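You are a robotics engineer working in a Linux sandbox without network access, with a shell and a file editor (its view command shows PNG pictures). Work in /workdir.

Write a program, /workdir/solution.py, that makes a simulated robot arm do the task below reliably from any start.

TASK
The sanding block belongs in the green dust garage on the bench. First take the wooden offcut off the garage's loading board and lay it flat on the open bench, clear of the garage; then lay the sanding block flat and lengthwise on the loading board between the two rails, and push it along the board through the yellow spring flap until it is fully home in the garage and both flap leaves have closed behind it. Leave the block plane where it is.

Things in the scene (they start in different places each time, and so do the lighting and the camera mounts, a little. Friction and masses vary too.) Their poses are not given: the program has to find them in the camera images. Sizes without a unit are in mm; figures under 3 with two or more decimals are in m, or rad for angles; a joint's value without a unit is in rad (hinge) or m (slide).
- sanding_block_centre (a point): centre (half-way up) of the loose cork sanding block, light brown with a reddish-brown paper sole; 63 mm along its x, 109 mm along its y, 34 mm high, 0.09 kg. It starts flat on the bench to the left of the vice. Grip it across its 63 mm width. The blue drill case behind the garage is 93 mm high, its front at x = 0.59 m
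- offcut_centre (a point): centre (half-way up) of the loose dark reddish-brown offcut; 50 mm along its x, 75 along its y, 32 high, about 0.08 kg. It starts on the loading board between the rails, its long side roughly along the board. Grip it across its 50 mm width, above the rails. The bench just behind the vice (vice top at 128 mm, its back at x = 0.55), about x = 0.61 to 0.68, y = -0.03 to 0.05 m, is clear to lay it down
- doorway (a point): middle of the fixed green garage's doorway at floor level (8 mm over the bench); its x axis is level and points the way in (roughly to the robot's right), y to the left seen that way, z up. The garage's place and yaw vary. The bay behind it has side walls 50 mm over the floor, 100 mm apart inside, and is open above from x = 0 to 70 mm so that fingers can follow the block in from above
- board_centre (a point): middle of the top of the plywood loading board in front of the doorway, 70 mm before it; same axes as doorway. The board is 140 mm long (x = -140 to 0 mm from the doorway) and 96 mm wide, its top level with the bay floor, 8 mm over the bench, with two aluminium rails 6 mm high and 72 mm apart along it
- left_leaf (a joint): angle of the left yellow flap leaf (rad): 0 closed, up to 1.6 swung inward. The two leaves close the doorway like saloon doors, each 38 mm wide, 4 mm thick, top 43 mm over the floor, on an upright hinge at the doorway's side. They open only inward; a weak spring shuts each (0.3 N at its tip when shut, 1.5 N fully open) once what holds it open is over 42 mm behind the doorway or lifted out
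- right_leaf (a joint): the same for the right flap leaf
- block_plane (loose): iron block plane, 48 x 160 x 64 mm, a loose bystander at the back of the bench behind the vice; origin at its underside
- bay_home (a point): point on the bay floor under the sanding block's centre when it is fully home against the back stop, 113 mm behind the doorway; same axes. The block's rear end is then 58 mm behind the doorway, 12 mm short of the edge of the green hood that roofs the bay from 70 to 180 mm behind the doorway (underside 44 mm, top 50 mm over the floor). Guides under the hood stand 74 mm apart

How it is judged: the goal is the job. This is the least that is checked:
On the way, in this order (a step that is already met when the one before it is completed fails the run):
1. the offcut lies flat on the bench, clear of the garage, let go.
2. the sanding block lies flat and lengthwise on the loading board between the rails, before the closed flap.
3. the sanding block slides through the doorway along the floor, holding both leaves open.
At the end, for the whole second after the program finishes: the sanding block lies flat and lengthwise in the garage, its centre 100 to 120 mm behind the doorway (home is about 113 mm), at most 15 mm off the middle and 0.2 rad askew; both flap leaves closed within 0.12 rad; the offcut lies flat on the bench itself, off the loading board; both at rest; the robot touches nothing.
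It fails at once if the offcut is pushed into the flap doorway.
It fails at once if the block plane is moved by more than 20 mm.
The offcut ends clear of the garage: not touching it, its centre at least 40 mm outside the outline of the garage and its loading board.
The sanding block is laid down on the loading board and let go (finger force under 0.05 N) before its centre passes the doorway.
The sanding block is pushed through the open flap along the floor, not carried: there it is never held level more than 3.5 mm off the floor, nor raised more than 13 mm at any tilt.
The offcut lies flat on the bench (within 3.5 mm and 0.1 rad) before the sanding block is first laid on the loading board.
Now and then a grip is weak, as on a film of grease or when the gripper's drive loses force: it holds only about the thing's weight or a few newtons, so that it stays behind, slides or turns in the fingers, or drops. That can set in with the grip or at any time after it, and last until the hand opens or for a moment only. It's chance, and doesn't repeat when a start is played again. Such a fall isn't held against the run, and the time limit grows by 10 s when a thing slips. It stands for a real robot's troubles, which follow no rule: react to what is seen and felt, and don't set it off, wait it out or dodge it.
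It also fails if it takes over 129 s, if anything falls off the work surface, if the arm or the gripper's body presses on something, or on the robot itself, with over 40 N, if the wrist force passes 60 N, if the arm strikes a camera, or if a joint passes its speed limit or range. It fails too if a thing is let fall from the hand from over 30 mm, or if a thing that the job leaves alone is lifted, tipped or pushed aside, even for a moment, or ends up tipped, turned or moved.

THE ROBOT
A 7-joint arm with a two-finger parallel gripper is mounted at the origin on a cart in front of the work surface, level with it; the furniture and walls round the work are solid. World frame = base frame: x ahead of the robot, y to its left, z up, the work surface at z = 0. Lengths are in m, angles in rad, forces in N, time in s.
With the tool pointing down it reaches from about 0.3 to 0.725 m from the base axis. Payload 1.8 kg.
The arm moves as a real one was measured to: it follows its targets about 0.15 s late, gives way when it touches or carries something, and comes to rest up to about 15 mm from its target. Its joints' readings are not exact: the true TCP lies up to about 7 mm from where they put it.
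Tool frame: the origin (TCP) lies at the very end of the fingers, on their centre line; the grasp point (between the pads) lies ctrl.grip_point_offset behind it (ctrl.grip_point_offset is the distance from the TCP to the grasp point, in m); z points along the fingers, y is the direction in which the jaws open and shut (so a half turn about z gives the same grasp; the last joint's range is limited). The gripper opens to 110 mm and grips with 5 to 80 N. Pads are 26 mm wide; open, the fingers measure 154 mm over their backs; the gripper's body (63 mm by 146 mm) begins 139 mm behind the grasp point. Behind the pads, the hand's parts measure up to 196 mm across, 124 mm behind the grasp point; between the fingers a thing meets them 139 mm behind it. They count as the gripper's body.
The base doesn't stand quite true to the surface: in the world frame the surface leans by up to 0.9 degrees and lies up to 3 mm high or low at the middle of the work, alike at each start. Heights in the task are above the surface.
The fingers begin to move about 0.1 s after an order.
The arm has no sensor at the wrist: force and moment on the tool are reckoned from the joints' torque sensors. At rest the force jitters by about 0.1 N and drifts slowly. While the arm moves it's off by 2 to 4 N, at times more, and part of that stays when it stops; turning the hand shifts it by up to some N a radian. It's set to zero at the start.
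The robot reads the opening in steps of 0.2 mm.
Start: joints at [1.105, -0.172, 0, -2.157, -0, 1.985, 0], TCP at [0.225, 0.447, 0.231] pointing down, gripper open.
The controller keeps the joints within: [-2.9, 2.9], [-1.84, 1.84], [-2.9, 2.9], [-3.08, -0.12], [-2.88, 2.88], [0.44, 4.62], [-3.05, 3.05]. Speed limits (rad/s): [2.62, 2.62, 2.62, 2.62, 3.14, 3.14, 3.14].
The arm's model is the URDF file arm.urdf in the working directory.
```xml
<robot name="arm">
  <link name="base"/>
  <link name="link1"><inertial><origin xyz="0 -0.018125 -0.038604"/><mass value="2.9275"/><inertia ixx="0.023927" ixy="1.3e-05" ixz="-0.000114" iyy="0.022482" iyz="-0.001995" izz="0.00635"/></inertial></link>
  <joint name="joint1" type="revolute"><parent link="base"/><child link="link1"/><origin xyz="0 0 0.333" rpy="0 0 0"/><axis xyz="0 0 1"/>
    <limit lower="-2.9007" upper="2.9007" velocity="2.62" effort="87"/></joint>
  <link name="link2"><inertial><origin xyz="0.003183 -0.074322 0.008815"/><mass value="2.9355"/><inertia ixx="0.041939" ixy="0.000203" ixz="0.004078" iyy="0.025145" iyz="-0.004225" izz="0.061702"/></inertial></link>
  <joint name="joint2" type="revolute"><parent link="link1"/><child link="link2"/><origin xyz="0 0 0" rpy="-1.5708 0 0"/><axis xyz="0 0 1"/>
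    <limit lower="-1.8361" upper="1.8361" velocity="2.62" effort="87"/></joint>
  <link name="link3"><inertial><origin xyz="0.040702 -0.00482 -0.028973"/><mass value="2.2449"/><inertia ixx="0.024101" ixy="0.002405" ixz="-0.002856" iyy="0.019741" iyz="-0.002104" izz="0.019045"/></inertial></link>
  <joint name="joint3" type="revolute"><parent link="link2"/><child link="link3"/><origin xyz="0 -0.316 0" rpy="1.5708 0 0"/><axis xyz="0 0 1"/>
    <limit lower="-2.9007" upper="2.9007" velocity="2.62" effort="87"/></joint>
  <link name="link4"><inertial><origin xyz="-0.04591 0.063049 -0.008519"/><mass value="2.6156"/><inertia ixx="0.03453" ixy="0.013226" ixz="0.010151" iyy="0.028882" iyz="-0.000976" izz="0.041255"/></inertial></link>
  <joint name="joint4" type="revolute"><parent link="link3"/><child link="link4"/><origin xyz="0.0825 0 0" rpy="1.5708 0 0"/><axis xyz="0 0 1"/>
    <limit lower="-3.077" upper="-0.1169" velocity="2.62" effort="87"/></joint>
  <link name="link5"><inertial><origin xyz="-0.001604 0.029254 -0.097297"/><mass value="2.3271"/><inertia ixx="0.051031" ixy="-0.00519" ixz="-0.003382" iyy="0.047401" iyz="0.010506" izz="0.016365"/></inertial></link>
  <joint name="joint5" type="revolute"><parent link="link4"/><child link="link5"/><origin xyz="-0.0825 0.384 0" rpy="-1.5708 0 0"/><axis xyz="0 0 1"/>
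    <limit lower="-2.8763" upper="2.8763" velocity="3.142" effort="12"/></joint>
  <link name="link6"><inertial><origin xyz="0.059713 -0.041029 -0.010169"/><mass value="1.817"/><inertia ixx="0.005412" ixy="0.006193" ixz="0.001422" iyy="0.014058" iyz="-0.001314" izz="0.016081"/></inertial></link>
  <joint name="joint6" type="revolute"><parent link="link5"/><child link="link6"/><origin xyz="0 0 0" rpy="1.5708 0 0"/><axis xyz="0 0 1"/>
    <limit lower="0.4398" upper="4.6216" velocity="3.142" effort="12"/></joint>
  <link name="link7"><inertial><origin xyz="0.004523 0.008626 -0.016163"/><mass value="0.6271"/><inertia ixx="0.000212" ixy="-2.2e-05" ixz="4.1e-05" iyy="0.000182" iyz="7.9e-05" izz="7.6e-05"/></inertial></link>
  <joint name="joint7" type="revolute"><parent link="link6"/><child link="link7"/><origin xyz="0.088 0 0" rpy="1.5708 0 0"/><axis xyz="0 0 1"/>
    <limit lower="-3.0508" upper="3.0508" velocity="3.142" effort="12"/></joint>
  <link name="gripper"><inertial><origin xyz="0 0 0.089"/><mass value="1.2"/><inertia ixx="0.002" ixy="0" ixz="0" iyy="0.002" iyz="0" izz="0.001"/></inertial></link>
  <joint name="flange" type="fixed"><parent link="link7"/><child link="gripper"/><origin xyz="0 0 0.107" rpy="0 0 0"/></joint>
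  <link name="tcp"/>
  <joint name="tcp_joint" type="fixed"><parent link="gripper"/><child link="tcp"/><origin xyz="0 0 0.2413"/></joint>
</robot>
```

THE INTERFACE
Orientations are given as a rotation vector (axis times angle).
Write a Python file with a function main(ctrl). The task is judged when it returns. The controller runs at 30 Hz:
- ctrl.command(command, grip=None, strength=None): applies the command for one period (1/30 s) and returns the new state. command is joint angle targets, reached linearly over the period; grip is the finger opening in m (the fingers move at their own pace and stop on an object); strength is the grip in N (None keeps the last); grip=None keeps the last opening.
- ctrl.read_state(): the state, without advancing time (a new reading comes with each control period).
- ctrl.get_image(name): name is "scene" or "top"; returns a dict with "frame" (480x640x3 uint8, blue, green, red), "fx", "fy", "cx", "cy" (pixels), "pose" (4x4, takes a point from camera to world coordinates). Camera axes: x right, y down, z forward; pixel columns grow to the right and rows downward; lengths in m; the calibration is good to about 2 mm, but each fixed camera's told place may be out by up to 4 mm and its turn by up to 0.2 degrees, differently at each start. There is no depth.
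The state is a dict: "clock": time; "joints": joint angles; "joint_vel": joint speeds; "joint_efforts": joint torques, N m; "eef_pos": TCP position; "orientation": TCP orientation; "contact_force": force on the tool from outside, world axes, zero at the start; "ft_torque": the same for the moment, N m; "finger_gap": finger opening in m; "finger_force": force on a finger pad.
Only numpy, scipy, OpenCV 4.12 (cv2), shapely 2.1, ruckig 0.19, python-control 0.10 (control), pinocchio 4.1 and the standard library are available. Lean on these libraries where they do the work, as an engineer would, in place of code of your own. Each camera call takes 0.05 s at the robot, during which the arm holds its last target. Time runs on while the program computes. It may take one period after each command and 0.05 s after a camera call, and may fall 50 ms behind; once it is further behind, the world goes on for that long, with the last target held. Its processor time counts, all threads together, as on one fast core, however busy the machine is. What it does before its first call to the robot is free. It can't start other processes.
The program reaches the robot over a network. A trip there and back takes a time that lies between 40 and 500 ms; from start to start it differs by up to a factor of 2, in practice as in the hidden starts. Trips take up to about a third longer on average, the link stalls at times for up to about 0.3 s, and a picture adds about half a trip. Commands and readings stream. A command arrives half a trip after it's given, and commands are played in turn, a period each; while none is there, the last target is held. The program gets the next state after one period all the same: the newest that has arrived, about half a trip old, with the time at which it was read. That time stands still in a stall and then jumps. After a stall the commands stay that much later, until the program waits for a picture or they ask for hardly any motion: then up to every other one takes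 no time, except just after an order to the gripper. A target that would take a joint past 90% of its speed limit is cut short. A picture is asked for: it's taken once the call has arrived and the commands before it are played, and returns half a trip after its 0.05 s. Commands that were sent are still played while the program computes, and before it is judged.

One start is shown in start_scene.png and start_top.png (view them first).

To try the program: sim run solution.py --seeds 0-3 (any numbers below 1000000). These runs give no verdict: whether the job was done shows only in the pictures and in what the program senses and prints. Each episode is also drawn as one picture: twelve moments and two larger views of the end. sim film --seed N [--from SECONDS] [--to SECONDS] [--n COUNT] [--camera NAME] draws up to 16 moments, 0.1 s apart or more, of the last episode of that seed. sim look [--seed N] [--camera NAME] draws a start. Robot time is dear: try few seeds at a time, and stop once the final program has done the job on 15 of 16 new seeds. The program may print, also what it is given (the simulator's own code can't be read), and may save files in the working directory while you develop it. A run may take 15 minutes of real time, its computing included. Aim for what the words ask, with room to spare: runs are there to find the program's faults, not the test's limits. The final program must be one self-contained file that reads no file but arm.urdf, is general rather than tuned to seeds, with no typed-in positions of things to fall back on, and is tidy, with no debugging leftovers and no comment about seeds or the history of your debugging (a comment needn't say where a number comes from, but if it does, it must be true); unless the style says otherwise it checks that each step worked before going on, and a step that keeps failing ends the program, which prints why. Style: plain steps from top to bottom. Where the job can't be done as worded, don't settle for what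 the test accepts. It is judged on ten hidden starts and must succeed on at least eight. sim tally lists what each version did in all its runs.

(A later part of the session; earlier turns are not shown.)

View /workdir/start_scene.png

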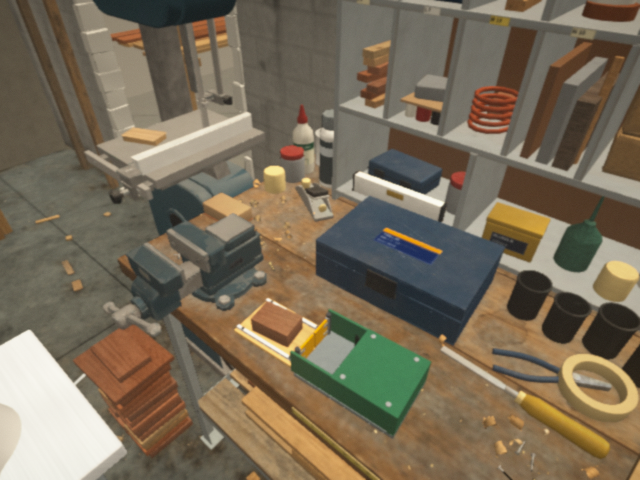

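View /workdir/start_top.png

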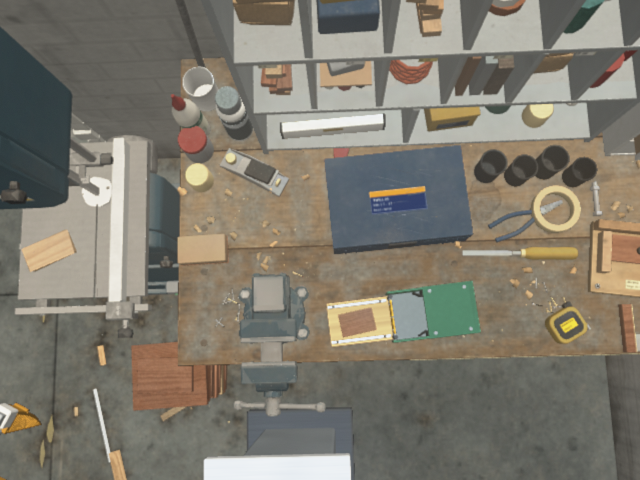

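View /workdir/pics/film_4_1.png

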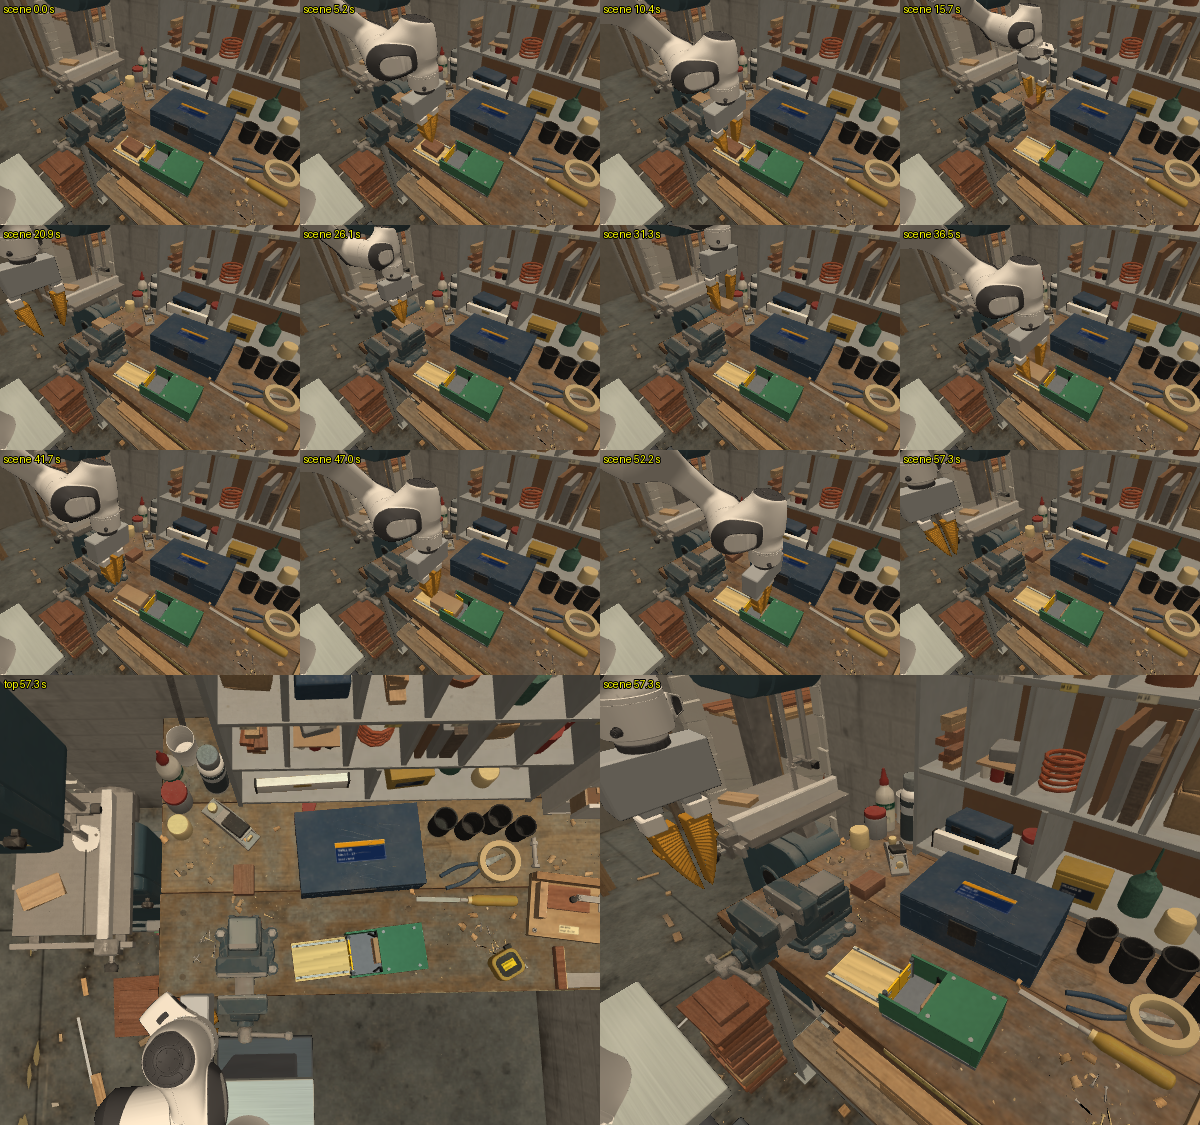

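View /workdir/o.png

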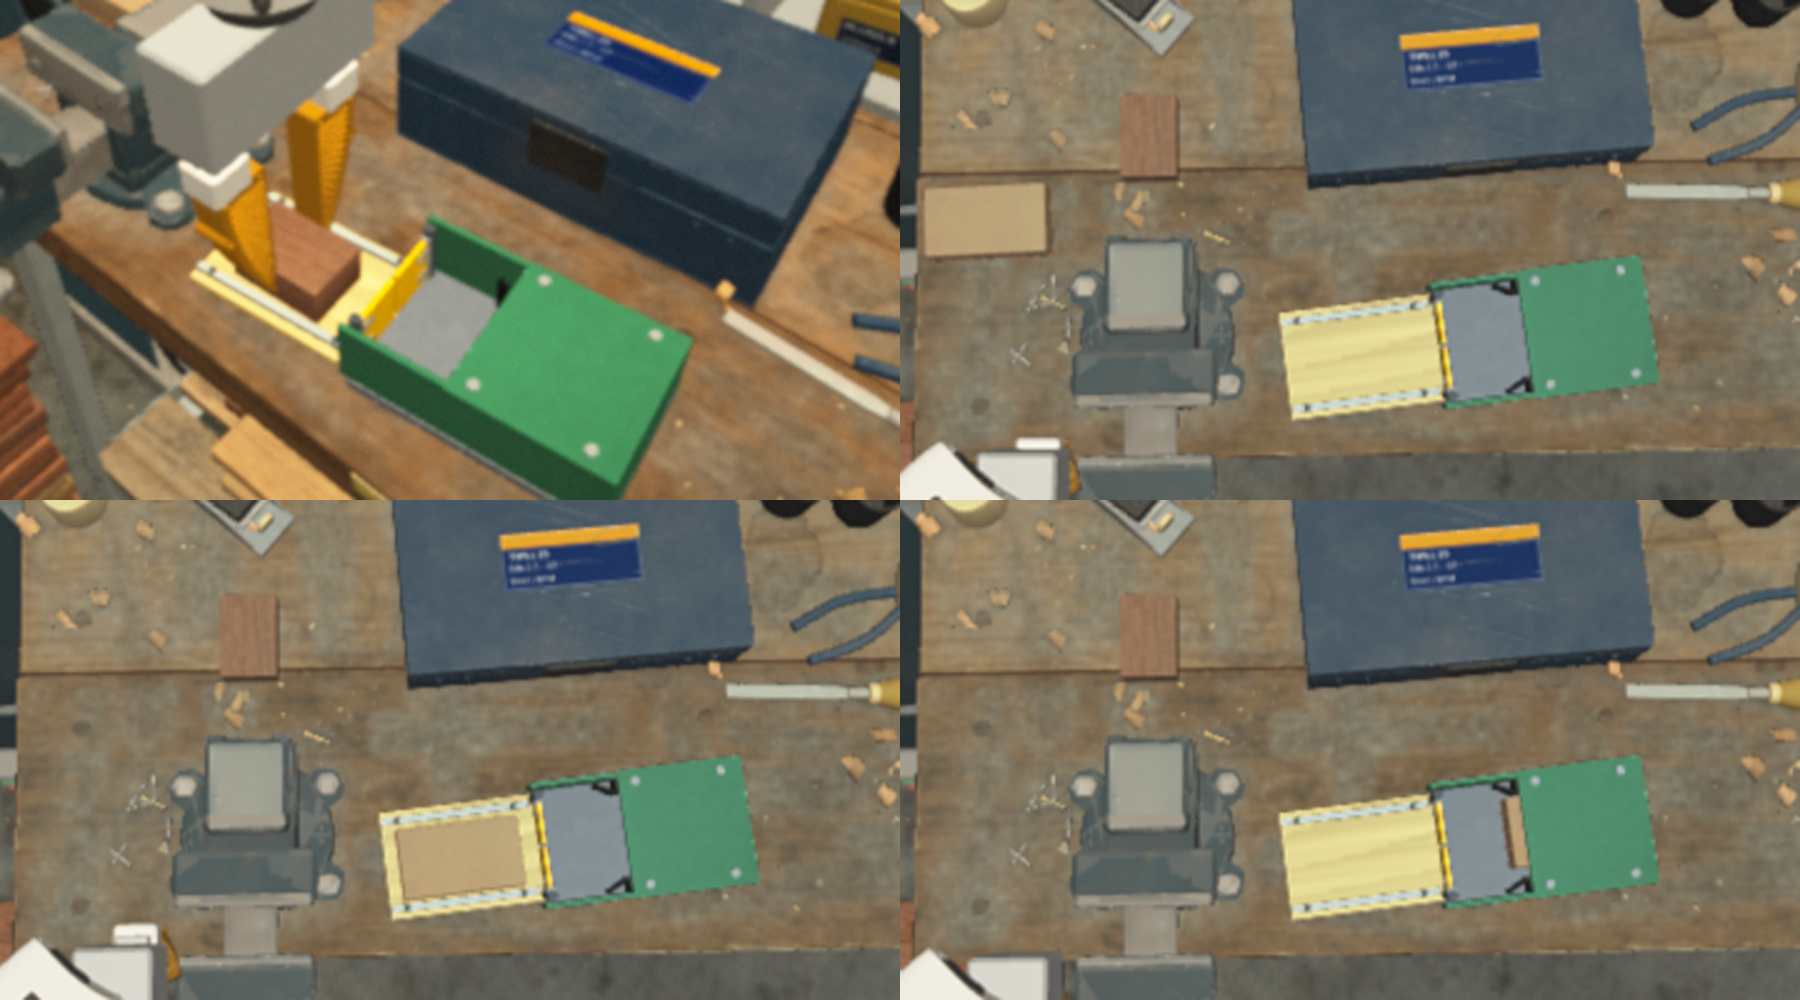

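```bash
cd /workdir; cat > t5.py <<'E'
import pickle,sys,glob,os,numpy as np
np.set_printoptions(precision=1,suppress=True,linewidth=200)
L,P=pickle.load(open(sys.argv[1],'rb'))
for i,(g,q,tq,p,s) in enumerate(L):
    if any(float(a)<s['clock']<float(b) for a,b in zip(sys.argv[2::2],sys.argv[3::2])) and i%4==0: print(round(s['clock'],2),g*1e3,(p-g)*1e3,(q-s['joints'])*1e3,tq,s['contact_force'],round(s['finger_gap']*1e3,1),round(s['finger_force'],1))
E
python3 t5.py data/run_218274193.pkl 32.8 36.2 41.6 44.5; python3 t5.py data/run_218274193.pkl 44.5 53.5 | awk 'NR%3==0'
```

```text
32.87 [ 442.  -187.1   52.8 1681.3] [-5.7  1.4  2.7 -0.5] [-5.5 13.6  7.3  5.7  0.5 17.7  0.9] [-0.6 -1.   0.   0.1 -0.   1.3 -0.4] [ 1.6  1.3 -1.6] 61.1 40.0
33.02 [ 442.  -187.1   52.8 1681.3] [-3.   0.2 -8.9 -0.5] [ -5.5 -16.7   7.3   5.8   0.5 -15.5   0.9] [-0.6 -1.   0.   0.1 -0.   1.3 -0.4] [ 0.7  1.5 -1.5] 61.1 40.0
33.12 [ 442.  -187.1   52.8 1681.3] [-1.6 -0.4 -7.3 -0.5] [ -5.5 -14.3   7.3   4.9   0.5 -16.1   0.9] [-0.6 -1.   0.   0.1 -0.   1.3 -0.4] [ 0.5  1.5 -1.7] 61.1 40.0
33.29 [ 442.  -187.1   52.8 1681.3] [-0.2 -1.  -4.9 -0.5] [ -5.5  -9.4   7.3   4.7   0.5 -16.1   0.9] [-0.6 -1.   0.   0.1 -0.   1.3 -0.4] [0.8 2.  0.2] 61.1 40.0
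33.42 [ 442.  -187.1   52.8 1681.3] [-0.2 -1.  -4.8 -0.5] [ -5.5  -9.1   7.3   4.7   0.5 -16.1   0.9] [-0.6 -1.4  0.6  0.8 -0.   0.6 -0.4] [ 1.   1.8 -0.3] 61.1 40.0
33.55 [ 442.  -187.1   52.8 1681.3] [-0.2 -1.  -4.8 -0.5] [ -5.5  -9.1   7.3   4.7   0.5 -16.1   0.9] [-0.6 -2.3  0.8  1.9 -0.  -0.4 -0.4] [ 0.5  2.2 -0.3] 61.1 40.0
33.68 [ 442.  -187.1   52.8 1681.3] [-0.2 -1.  -4.8 -0.5] [ -5.5  -9.1   7.3   4.7   0.5 -16.1   0.9] [-0.6 -2.9  0.8  1.9 -0.  -0.4 -0.4] [ 0.4  1.7 -0.4] 61.1 40.0
33.83 [ 442.  -187.1   52.8 1681.3] [ 0.1 -0.8 -4.7  0.1] [ -5.2  -9.1   6.4   4.4   0.5 -16.1   0.9] [-0.6 -2.9  0.8  1.9 -0.  -0.4 -0.4] [ 0.   2.4 -0.8] 61.1 40.0
33.93 [ 442.  -187.1   52.8 1681.3] [ 0.9 -0.2 -3.5  1.7] [ -4.6  -8.9   4.2   0.4   0.5 -10.6   0.9] [-0.6 -2.9  0.8  1.9 -0.  -0.4 -0.4] [ 0.6  2.  -0.6] 61.1 40.0
34.08 [ 442.  -187.1   52.8 1681.3] [ 0.8 -0.  -1.2  2. ] [-4.3 -4.8  3.5 -2.4  0.5 -2.   0.9] [-0.6 -2.9  0.8  1.9 -0.  -0.4 -0.4] [ 2.2  1.8 -1. ] 61.1 40.0
34.2 [ 442.  -187.1   52.8 1681.3] [ 0.5 -0.1 -0.2  1.6] [-3.9 -2.1  3.5 -2.4  0.5  1.1  0.9] [-0.6 -2.9  0.8  1.9 -0.  -0.4 -0.4] [ 1.7  2.1 -0.6] 61.1 40.0
34.34 [ 442.  -187.1   52.1 1681.3] [ 0.3 -0.1  0.6  1.5] [-3.8 -0.3  3.5 -2.9  0.5  3.7  0.9] [-0.6 -2.7  0.8  1.5 -0.  -0.1 -0.4] [ 1.6  1.6 -0.4] 61.1 40.0
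34.48 [ 442.  -187.1   49.2 1681.3] [ 0.3 -0.1  3.5  1.5] [-3.8  5.8  3.5 -4.5  0.5 11.5  0.9] [-0.6 -1.8  0.8  0.1 -0.   1.3 -0.4] [ 1.6  1.5 -0.3] 61.1 40.0
34.6 [ 442.  -187.1   46.3 1681.3] [ 0.3 -0.1  6.4  1.5] [-3.8 12.   3.5 -6.   0.5 19.2  0.9] [-0.6 -1.8  0.8  0.1 -0.   1.3 -0.4] [ 1.6  1.7 -0.3] 61.1 40.0
34.74 [ 442.  -187.1   43.4 1681.3] [ 0.3 -0.1  9.3  1.5] [-3.8 18.2  3.5 -7.5  0.5 26.9  0.9] [-0.6 -1.8  0.8  0.1 -0.   1.3 -0.4] [ 1.6  1.8 -0.4] 61.1 40.0
34.87 [ 442.  -187.1   40.5 1681.3] [-0.7  0.2 11.4  1.4] [-3.6 24.5  3.5 -6.5  0.5 33.5  0.9] [-0.6 -1.8  0.8  0.1 -0.   1.3 -0.4] [ 2.7  2.5 -0.5] 61.1 40.0
34.98 [ 442.  -187.1   37.6 1681.3] [-2.1  0.8 12.1  1.2] [-3.4 30.6  3.5 -1.   0.5 33.6  0.9] [-0.6 -1.8  0.8  0.1 -0.   1.3 -0.4] [1.9 1.5 0.6] 61.1 40.0
35.14 [ 442.  -187.1   34.7 1681.3] [-2.8  1.  12.1  1.2] [-3.4 33.5  3.5  3.3  0.5 31.1  0.9] [-0.6 -1.8  0.8  0.1 -0.   1.3 -0.4] [1.3 3.6 0.9] 61.1 40.0
35.27 [ 442.  -187.1   31.9 1681.3] [-2.7  1.  12.3  1.2] [-3.4 34.1  3.5  3.4  0.5 31.2  0.9] [-0.6 -1.8  0.8  0.1 -0.   1.3 -0.4] [ 1.1  2.6 -0.1] 61.1 40.0
35.41 [ 442.  -187.1   29.  1681.3] [-2.5  0.9 12.4  1.2] [-3.4 34.1  3.5  3.   0.5 31.6  0.9] [-0.6 -1.8  0.8  0.1 -0.   1.3 -0.4] [ 0.2  1.5 -0.9] 61.1 40.0
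35.56 [ 442.  -187.1   26.1 1681.3] [-2.5  0.9 12.   1.2] [-3.4 33.2  3.5  3.2  0.5 30.6  0.9] [-0.6 -1.8  0.8  0.1 -0.   1.3 -0.4] [ 0.8  2.2 -0.5] 61.1 40.0
35.69 [ 442.  -187.1   23.2 1681.3] [-2.5  0.9 11.9  1.2] [-3.4 33.3  3.5  3.5  0.5 30.6  0.9] [-0.6 -1.8  0.8  0.1 -0.   1.3 -0.4] [ 1.8  2.8 -0.3] 61.1 40.0
35.82 [ 442.  -187.1   20.3 1681.3] [-2.5  0.9 12.2  1.2] [-3.4 33.9  3.5  3.6  0.5 31.1  0.9] [-0.6 -1.8  0.8  0.1 -0.   1.3 -0.4] [0.8 2.9 0.5] 61.1 40.0
35.94 [ 442.  -187.1   17.4 1681.3] [-2.5  0.9 12.4  1.2] [-3.4 34.6  3.5  3.8  0.5 31.7  0.9] [-0.6 -1.8  0.8  0.1 -0.   1.3 -0.4] [1.4 2.3 1. ] 61.1 40.0
36.08 [ 442.  -187.1   14.5 1681.3] [-2.5  0.9 12.2  1.2] [-3.4 34.4  3.5  4.1  0.5 31.2  0.9] [-0.6 -1.8  0.8  0.1 -0.   1.3 -0.4] [ 0.8  2.6 -0.1] 61.1 40.0
41.73 [ 432.8 -105.6   70.5 1681.3] [-4.9  0.2 -5.4 -2.2] [ 7.2 -3.7 -5.5 11.3  0.5 -8.1 -0.8] [-0.6 -1.8  0.8  0.1 -0.   1.3 -0.4] [ 1.3  1.4 -0.4] 14.0 0.0
41.87 [ 432.8 -105.6   70.5 1681.3] [-2.4 -0.5 -4.8 -2.2] [  7.2  -4.2  -5.5  10.5   0.5 -14.7  -0.8] [-0.6 -1.8  0.8  0.1 -0.   1.3 -0.4] [ 1.2  0.9 -0.1] 14.0 0.0
41.98 [ 432.8 -105.6   70.5 1681.3] [-1.2 -0.8 -2.9 -2.2] [  7.2  -0.1  -5.5  10.3   0.5 -14.7  -0.8] [-0.6 -1.8  0.8  0.1 -0.   1.3 -0.4] [2.2 2.5 0.8] 14.0 0.0
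42.15 [ 432.8 -105.6   70.5 1681.3] [-0.7 -0.9 -2.1 -2.2] [  7.2   1.7  -5.5  10.3   0.5 -14.7  -0.8] [-0.6 -1.8  0.8  0.1 -0.   1.3 -0.4] [1.9 3.3 0.5] 14.0 0.0
42.25 [ 432.8 -105.6   67.6 1681.3] [-0.7 -0.9  0.8 -2.2] [ 7.2  7.9 -5.5  8.1  0.5 -6.2 -0.8] [-0.6 -1.8  0.8  0.1 -0.   1.3 -0.4] [1.5 2.9 0.4] 14.0 0.0
42.42 [ 432.8 -105.6   63.7 1681.3] [-0.7 -0.9  4.8 -2.2] [ 7.2 16.4 -5.5  5.3  0.5  5.1 -0.8] [-0.6 -1.8  0.8  0.1 -0.   1.3 -0.4] [1.5 3.3 0.5] 14.0 0.0
42.54 [ 432.8 -105.6   59.8 1681.3] [-0.7 -0.9  8.7 -2.2] [ 7.2 25.  -5.5  2.6  0.5 16.5 -0.8] [-0.6 -1.8  0.8  0.1 -0.   1.3 -0.4] [1.5 3.4 0.5] 14.0 0.0
42.67 [ 432.8 -105.6   55.9 1681.3] [-0.7 -0.9 12.6 -2.2] [ 7.2 33.8 -5.5 -0.   0.5 27.8 -0.8] [-0.6 -1.8  0.8  0.1 -0.   1.3 -0.4] [1.4 3.4 0.2] 14.0 0.0
42.8 [ 432.8 -105.6   52.  1681.3] [-1.4 -0.7 15.8 -2.2] [ 7.2 42.  -5.5 -1.3  0.5 38.8 -0.8] [-0.6 -1.8  0.8  0.1 -0.   1.3 -0.4] [ 1.4  0.9 -0.2] 14.0 0.0
42.94 [ 432.8 -105.6   48.1 1681.3] [-2.5 -0.4 16.2 -2.2] [ 7.2 45.2 -5.5  0.6  0.5 41.6 -0.8] [-0.6 -1.8  0.8  0.1 -0.   1.3 -0.4] [1.  2.7 0.7] 14.0 0.0
43.07 [ 432.8 -105.6   44.1 1681.3] [-2.8 -0.3 15.8 -2.2] [ 7.2 45.2 -5.5  1.6  0.5 41.2 -0.8] [-0.6 -1.8  0.8  0.1 -0.   1.3 -0.4] [0.8 1.9 0.5] 14.0 0.0
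43.2 [ 432.8 -105.6   40.2 1681.3] [-2.6 -0.4 15.4 -2.2] [ 7.2 43.9 -5.5  1.4  0.5 40.6 -0.8] [-0.6 -1.8  0.8  0.1 -0.   1.3 -0.4] [ 1.5  3.5 -0.1] 14.0 0.0
43.33 [ 432.8 -105.6   36.3 1681.3] [-2.4 -0.4 15.7 -2.2] [ 7.2 44.3 -5.5  1.   0.5 41.5 -0.8] [-0.6 -1.8  0.8  0.1 -0.   1.3 -0.4] [ 1.7  2.5 -0.4] 14.0 0.0
43.48 [ 432.8 -105.6   32.4 1681.3] [-2.4 -0.4 15.3 -2.1] [ 7.2 43.9 -5.5  1.6  0.5 40.5 -0.8] [-0.6 -1.8  0.8  0.1 -0.   1.3 -0.4] [3.3 2.6 0.1] 14.0 0.0
43.62 [ 432.8 -105.6   28.5 1681.3] [-2.4 -0.4 15.2 -2.1] [ 7.2 44.  -5.5  2.3  0.5 40.  -0.8] [-0.6 -1.8  0.8  0.1 -0.   1.3 -0.4] [ 1.9  2.5 -1.1] 14.0 0.0
43.74 [ 432.8 -105.6   26.5 1681.3] [-2.5 -0.3 13.5 -2.1] [ 7.2 40.2 -5.5  3.5  0.5 35.1 -0.8] [-0.6 -1.8  0.8  0.1 -0.   1.3 -0.4] [ 1.7  1.3 -1.2] 14.0 0.0
43.88 [ 432.8 -105.6   26.5 1681.3] [-2.4 -0.3  9.6 -2.1] [ 7.2 30.7 -5.5  5.2  0.5 23.9 -0.8] [-0.6 -1.8  0.8  0.1 -0.   1.3 -0.4] [2.5 0.9 1.4] 14.0 0.0
43.93 [ 432.8 -105.6   26.5 1681.3] [-2.4 -0.3  7.9 -2.1] [ 7.2 26.5 -5.5  5.9  0.5 19.  -0.8] [-0.6 -1.8  0.8  0.1 -0.   1.3 -0.4] [0.8 0.8 0.8] 14.0 0.0
44.15 [ 432.8 -105.6   26.5 1681.3] [-2.4 -0.3  2.3 -2.1] [ 7.2 12.1 -5.5  7.6  0.5  3.4 -0.8] [-0.6 -1.8  0.8  0.1 -0.   1.3 -0.4] [1.9 2.  1.1] 14.0 0.0
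44.25 [ 432.8 -105.6   26.5 1681.3] [-2.2 -0.3  1.5 -2.1] [ 7.2  9.9 -5.5  7.6  0.5  1.1 -0.8] [-0.6 -1.8  0.8  0.1 -0.   1.3 -0.4] [1.5 2.3 0.3] 14.0 0.0
44.39 [ 433.  -107.9   26.5 1681.3] [-2.3  1.9  1.6 -2.1] [ 2.3 11.9 -5.5 10.2  0.5 -0.1 -5.7] [-0.6 -1.8  0.8  0.8 -0.   0.8 -0.4] [1.4 2.3 0.3] 14.0 0.0
44.81 [ 434.6 -121.8   26.5 1681.3] [-3.8 15.6  1.6 -1.4] [-26.3  24.7  -5.5  26.5   0.5  -3.8 -33.5] [-0.6 -1.8  0.8  1.9 -0.  -0.4 -0.4] [ 1.9  2.9 -0.2] 14.0 0.0
45.22 [ 436.1 -135.7   26.5 1681.3] [-2.6 15.2  3.3 -1.5] [-25.4  29.1  -5.5  27.6   0.5  -4.3 -32.7] [-0.6 -1.8  0.8  1.9 -0.  -0.4 -0.4] [0.7 2.3 0.9] 14.0 0.1
45.61 [ 437.6 -149.5   26.5 1681.3] [-2.9 17.8  3.  -1.3] [-29.6  31.1  -5.5  31.7   0.5  -5.7 -36.8] [-0.6 -1.8  0.8  1.9 -0.  -0.4 -0.4] [1.3 2.2 0.2] 14.0 0.1
46.0 [ 439.2 -163.4   26.5 1681.3] [-4.2 26.1  2.9  3.7] [-44.6  36.1  -5.5  36.3  -1.3   2.9 -45.2] [-0.6 -1.8  0.8  1.9 -0.  -0.4 -0.4] [0.  9.8 0.8] 14.0 3.9
46.39 [ 440.7 -177.3   26.5 1681.3] [-4.6 23.9  3.   2.9] [-37.4  37.   -5.5  38.1  -4.6   1.5 -36.2] [-0.6 -1.8  0.8  1.9 -0.  -0.4 -0.4] [1.1 4.3 0.3] 14.0 1.4
46.81 [ 442.3 -191.1   26.5 1681.3] [-3.1 20.   2.9 -1.1] [-29.4  33.9  -5.5  36.4  -4.6  -4.5 -32.2] [-0.6 -1.8  0.8  1.9 -0.  -0.4 -0.4] [2.3 3.3 0.6] 14.0 0.6
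47.21 [ 443.8 -205.    26.5 1681.3] [-2.8 18.9  2.8 -2.3] [-26.5  34.1  -5.5  37.8  -4.6  -7.4 -30.6] [-0.6 -1.8  0.8  1.9 -0.  -0.4 -0.4] [ 1.5  3.1 -0.9] 14.0 0.3
47.58 [ 445.3 -218.9   26.5 1681.3] [-2.9 20.   2.8 -2.3] [-27.4  35.9  -5.5  40.9  -4.6  -8.5 -31.4] [-0.6 -1.8  0.8  1.9 -0.  -0.4 -0.4] [1.9 1.4 0.3] 14.0 0.3
48.01 [ 446.9 -232.7   26.5 1681.3] [-2.8 19.2  2.8 -2.4] [-24.9  35.5  -5.5  40.9  -4.6  -8.8 -29. ] [-0.6 -1.8  0.8  1.9 -0.  -0.4 -0.4] [2.3 3.8 1.5] 14.0 0.3
48.38 [ 448.4 -246.6   26.5 1681.3] [-2.9 20.1  2.8 -2.5] [-25.4  37.3  -5.5  44.1  -4.6  -9.9 -29.6] [-0.6 -1.8  0.8  1.9 -0.  -0.4 -0.4] [2.6 3.1 1. ] 14.0 0.3
48.79 [ 450.  -260.5   26.5 1681.3] [-2.9 19.8  2.9 -2.6] [-23.9  37.6  -5.5  45.1  -4.6 -10.5 -28.3] [-0.6 -1.8  0.8  1.9 -0.  -0.4 -0.4] [1.8 3.2 0.8] 14.0 0.3
49.21 [ 451.5 -274.3   26.5 1681.3] [-2.8 19.3  2.9 -2.7] [-22.   37.4  -5.5  45.5  -4.6 -10.8 -26.5] [-0.6 -1.8  0.8  1.9 -0.  -0.4 -0.4] [1.8 3.9 1.4] 14.0 0.4
49.61 [ 452.9 -287.1   26.5 1681.3] [-2.7 18.2  2.8 -2.8] [-19.4  36.3  -5.5  44.5  -4.6 -10.7 -24. ] [-0.6 -1.8  0.8  1.9 -0.  -0.4 -0.4] [2.3 3.3 2.4] 14.0 0.4
50.0 [ 452.9 -287.1   26.5 1681.3] [-1.3  4.8  2.8 -2.8] [ 1.  15.9 -5.5 14.8 -4.6 -1.2 -3.7] [-0.6 -1.8  0.8  1.9 -0.  -0.4 -0.4] [1.1 3.4 0.2] 14.0 0.2
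50.41 [ 453.2 -289.5   26.5 1681.3] [-1.1  4.7  2.7 -2.8] [ 0.9 14.2 -5.5 12.3 -4.6  1.1 -3.7] [-0.6 -1.8  0.8  1.9 -0.  -0.4 -0.4] [0.5 3.  2.9] 14.0 1.2
50.8 [ 453.8 -295.3   26.5 1681.3] [-1.5 10.1  2.9 -2.2] [ -7.   22.4  -5.5  24.   -4.6  -2.4 -11. ] [-0.6 -1.8  0.8  1.9 -0.  -0.4 -0.4] [1.5 3.1 3.3] 14.0 1.1
51.19 [ 454.5 -301.2   26.5 1681.3] [-1.7 10.3  3.  -2.4] [ -6.9  23.5  -5.5  25.2  -4.6  -2.2 -11.1] [-0.6 -1.8  0.8  1.9 -0.  -0.4 -0.4] [1.6 4.  0.9] 14.0 1.2
51.6 [ 455.1 -307.1   26.5 1681.3] [-1.8 10.3  3.  -2.4] [ -6.6  23.5  -5.5  25.4  -4.6  -2.2 -10.9] [-0.6 -1.8  0.8  1.9 -0.  -0.4 -0.4] [0.8 3.9 0.4] 14.0 1.2
52.01 [ 455.8 -312.9   26.5 1681.3] [-1.8 10.6  2.9 -2.4] [ -6.9  23.8  -5.5  26.1  -4.6  -2.4 -11.1] [-0.6 -1.8  0.8  1.9 -0.  -0.4 -0.4] [1.3 3.9 0.5] 14.0 1.2
52.41 [ 455.9 -313.9   26.5 1681.3] [-3.2  9.7  2.5  0.7] [-3.9 18.8 -5.5 18.  -4.6  9.  -5.1] [-0.6 -1.8  0.8  1.9 -0.  -0.4 -0.4] [1.3 6.  1.6] 14.0 2.1
52.78 [ 455.7 -313.1   26.7 1681.3] [-3.1  8.8  2.4  2.8] [-2.7 14.4 -5.5 10.6 -4.6 15.9 -1.7] [-0.2 -2.3  0.8  1.1 -0.  -0.  -0.1] [1.5 6.8 2.2] 14.0 2.4
53.21 [ 452.2 -300.3   29.  1681.3] [ 0.4 -4.   0.   2.9] [ 13.  -14.6  -5.5 -25.2  -4.6  22.8  14.1] [ 0.6 -2.9  0.8  0.1 -0.   1.3  0.4] [1.4 6.9 2.1] 14.0 2.4
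```

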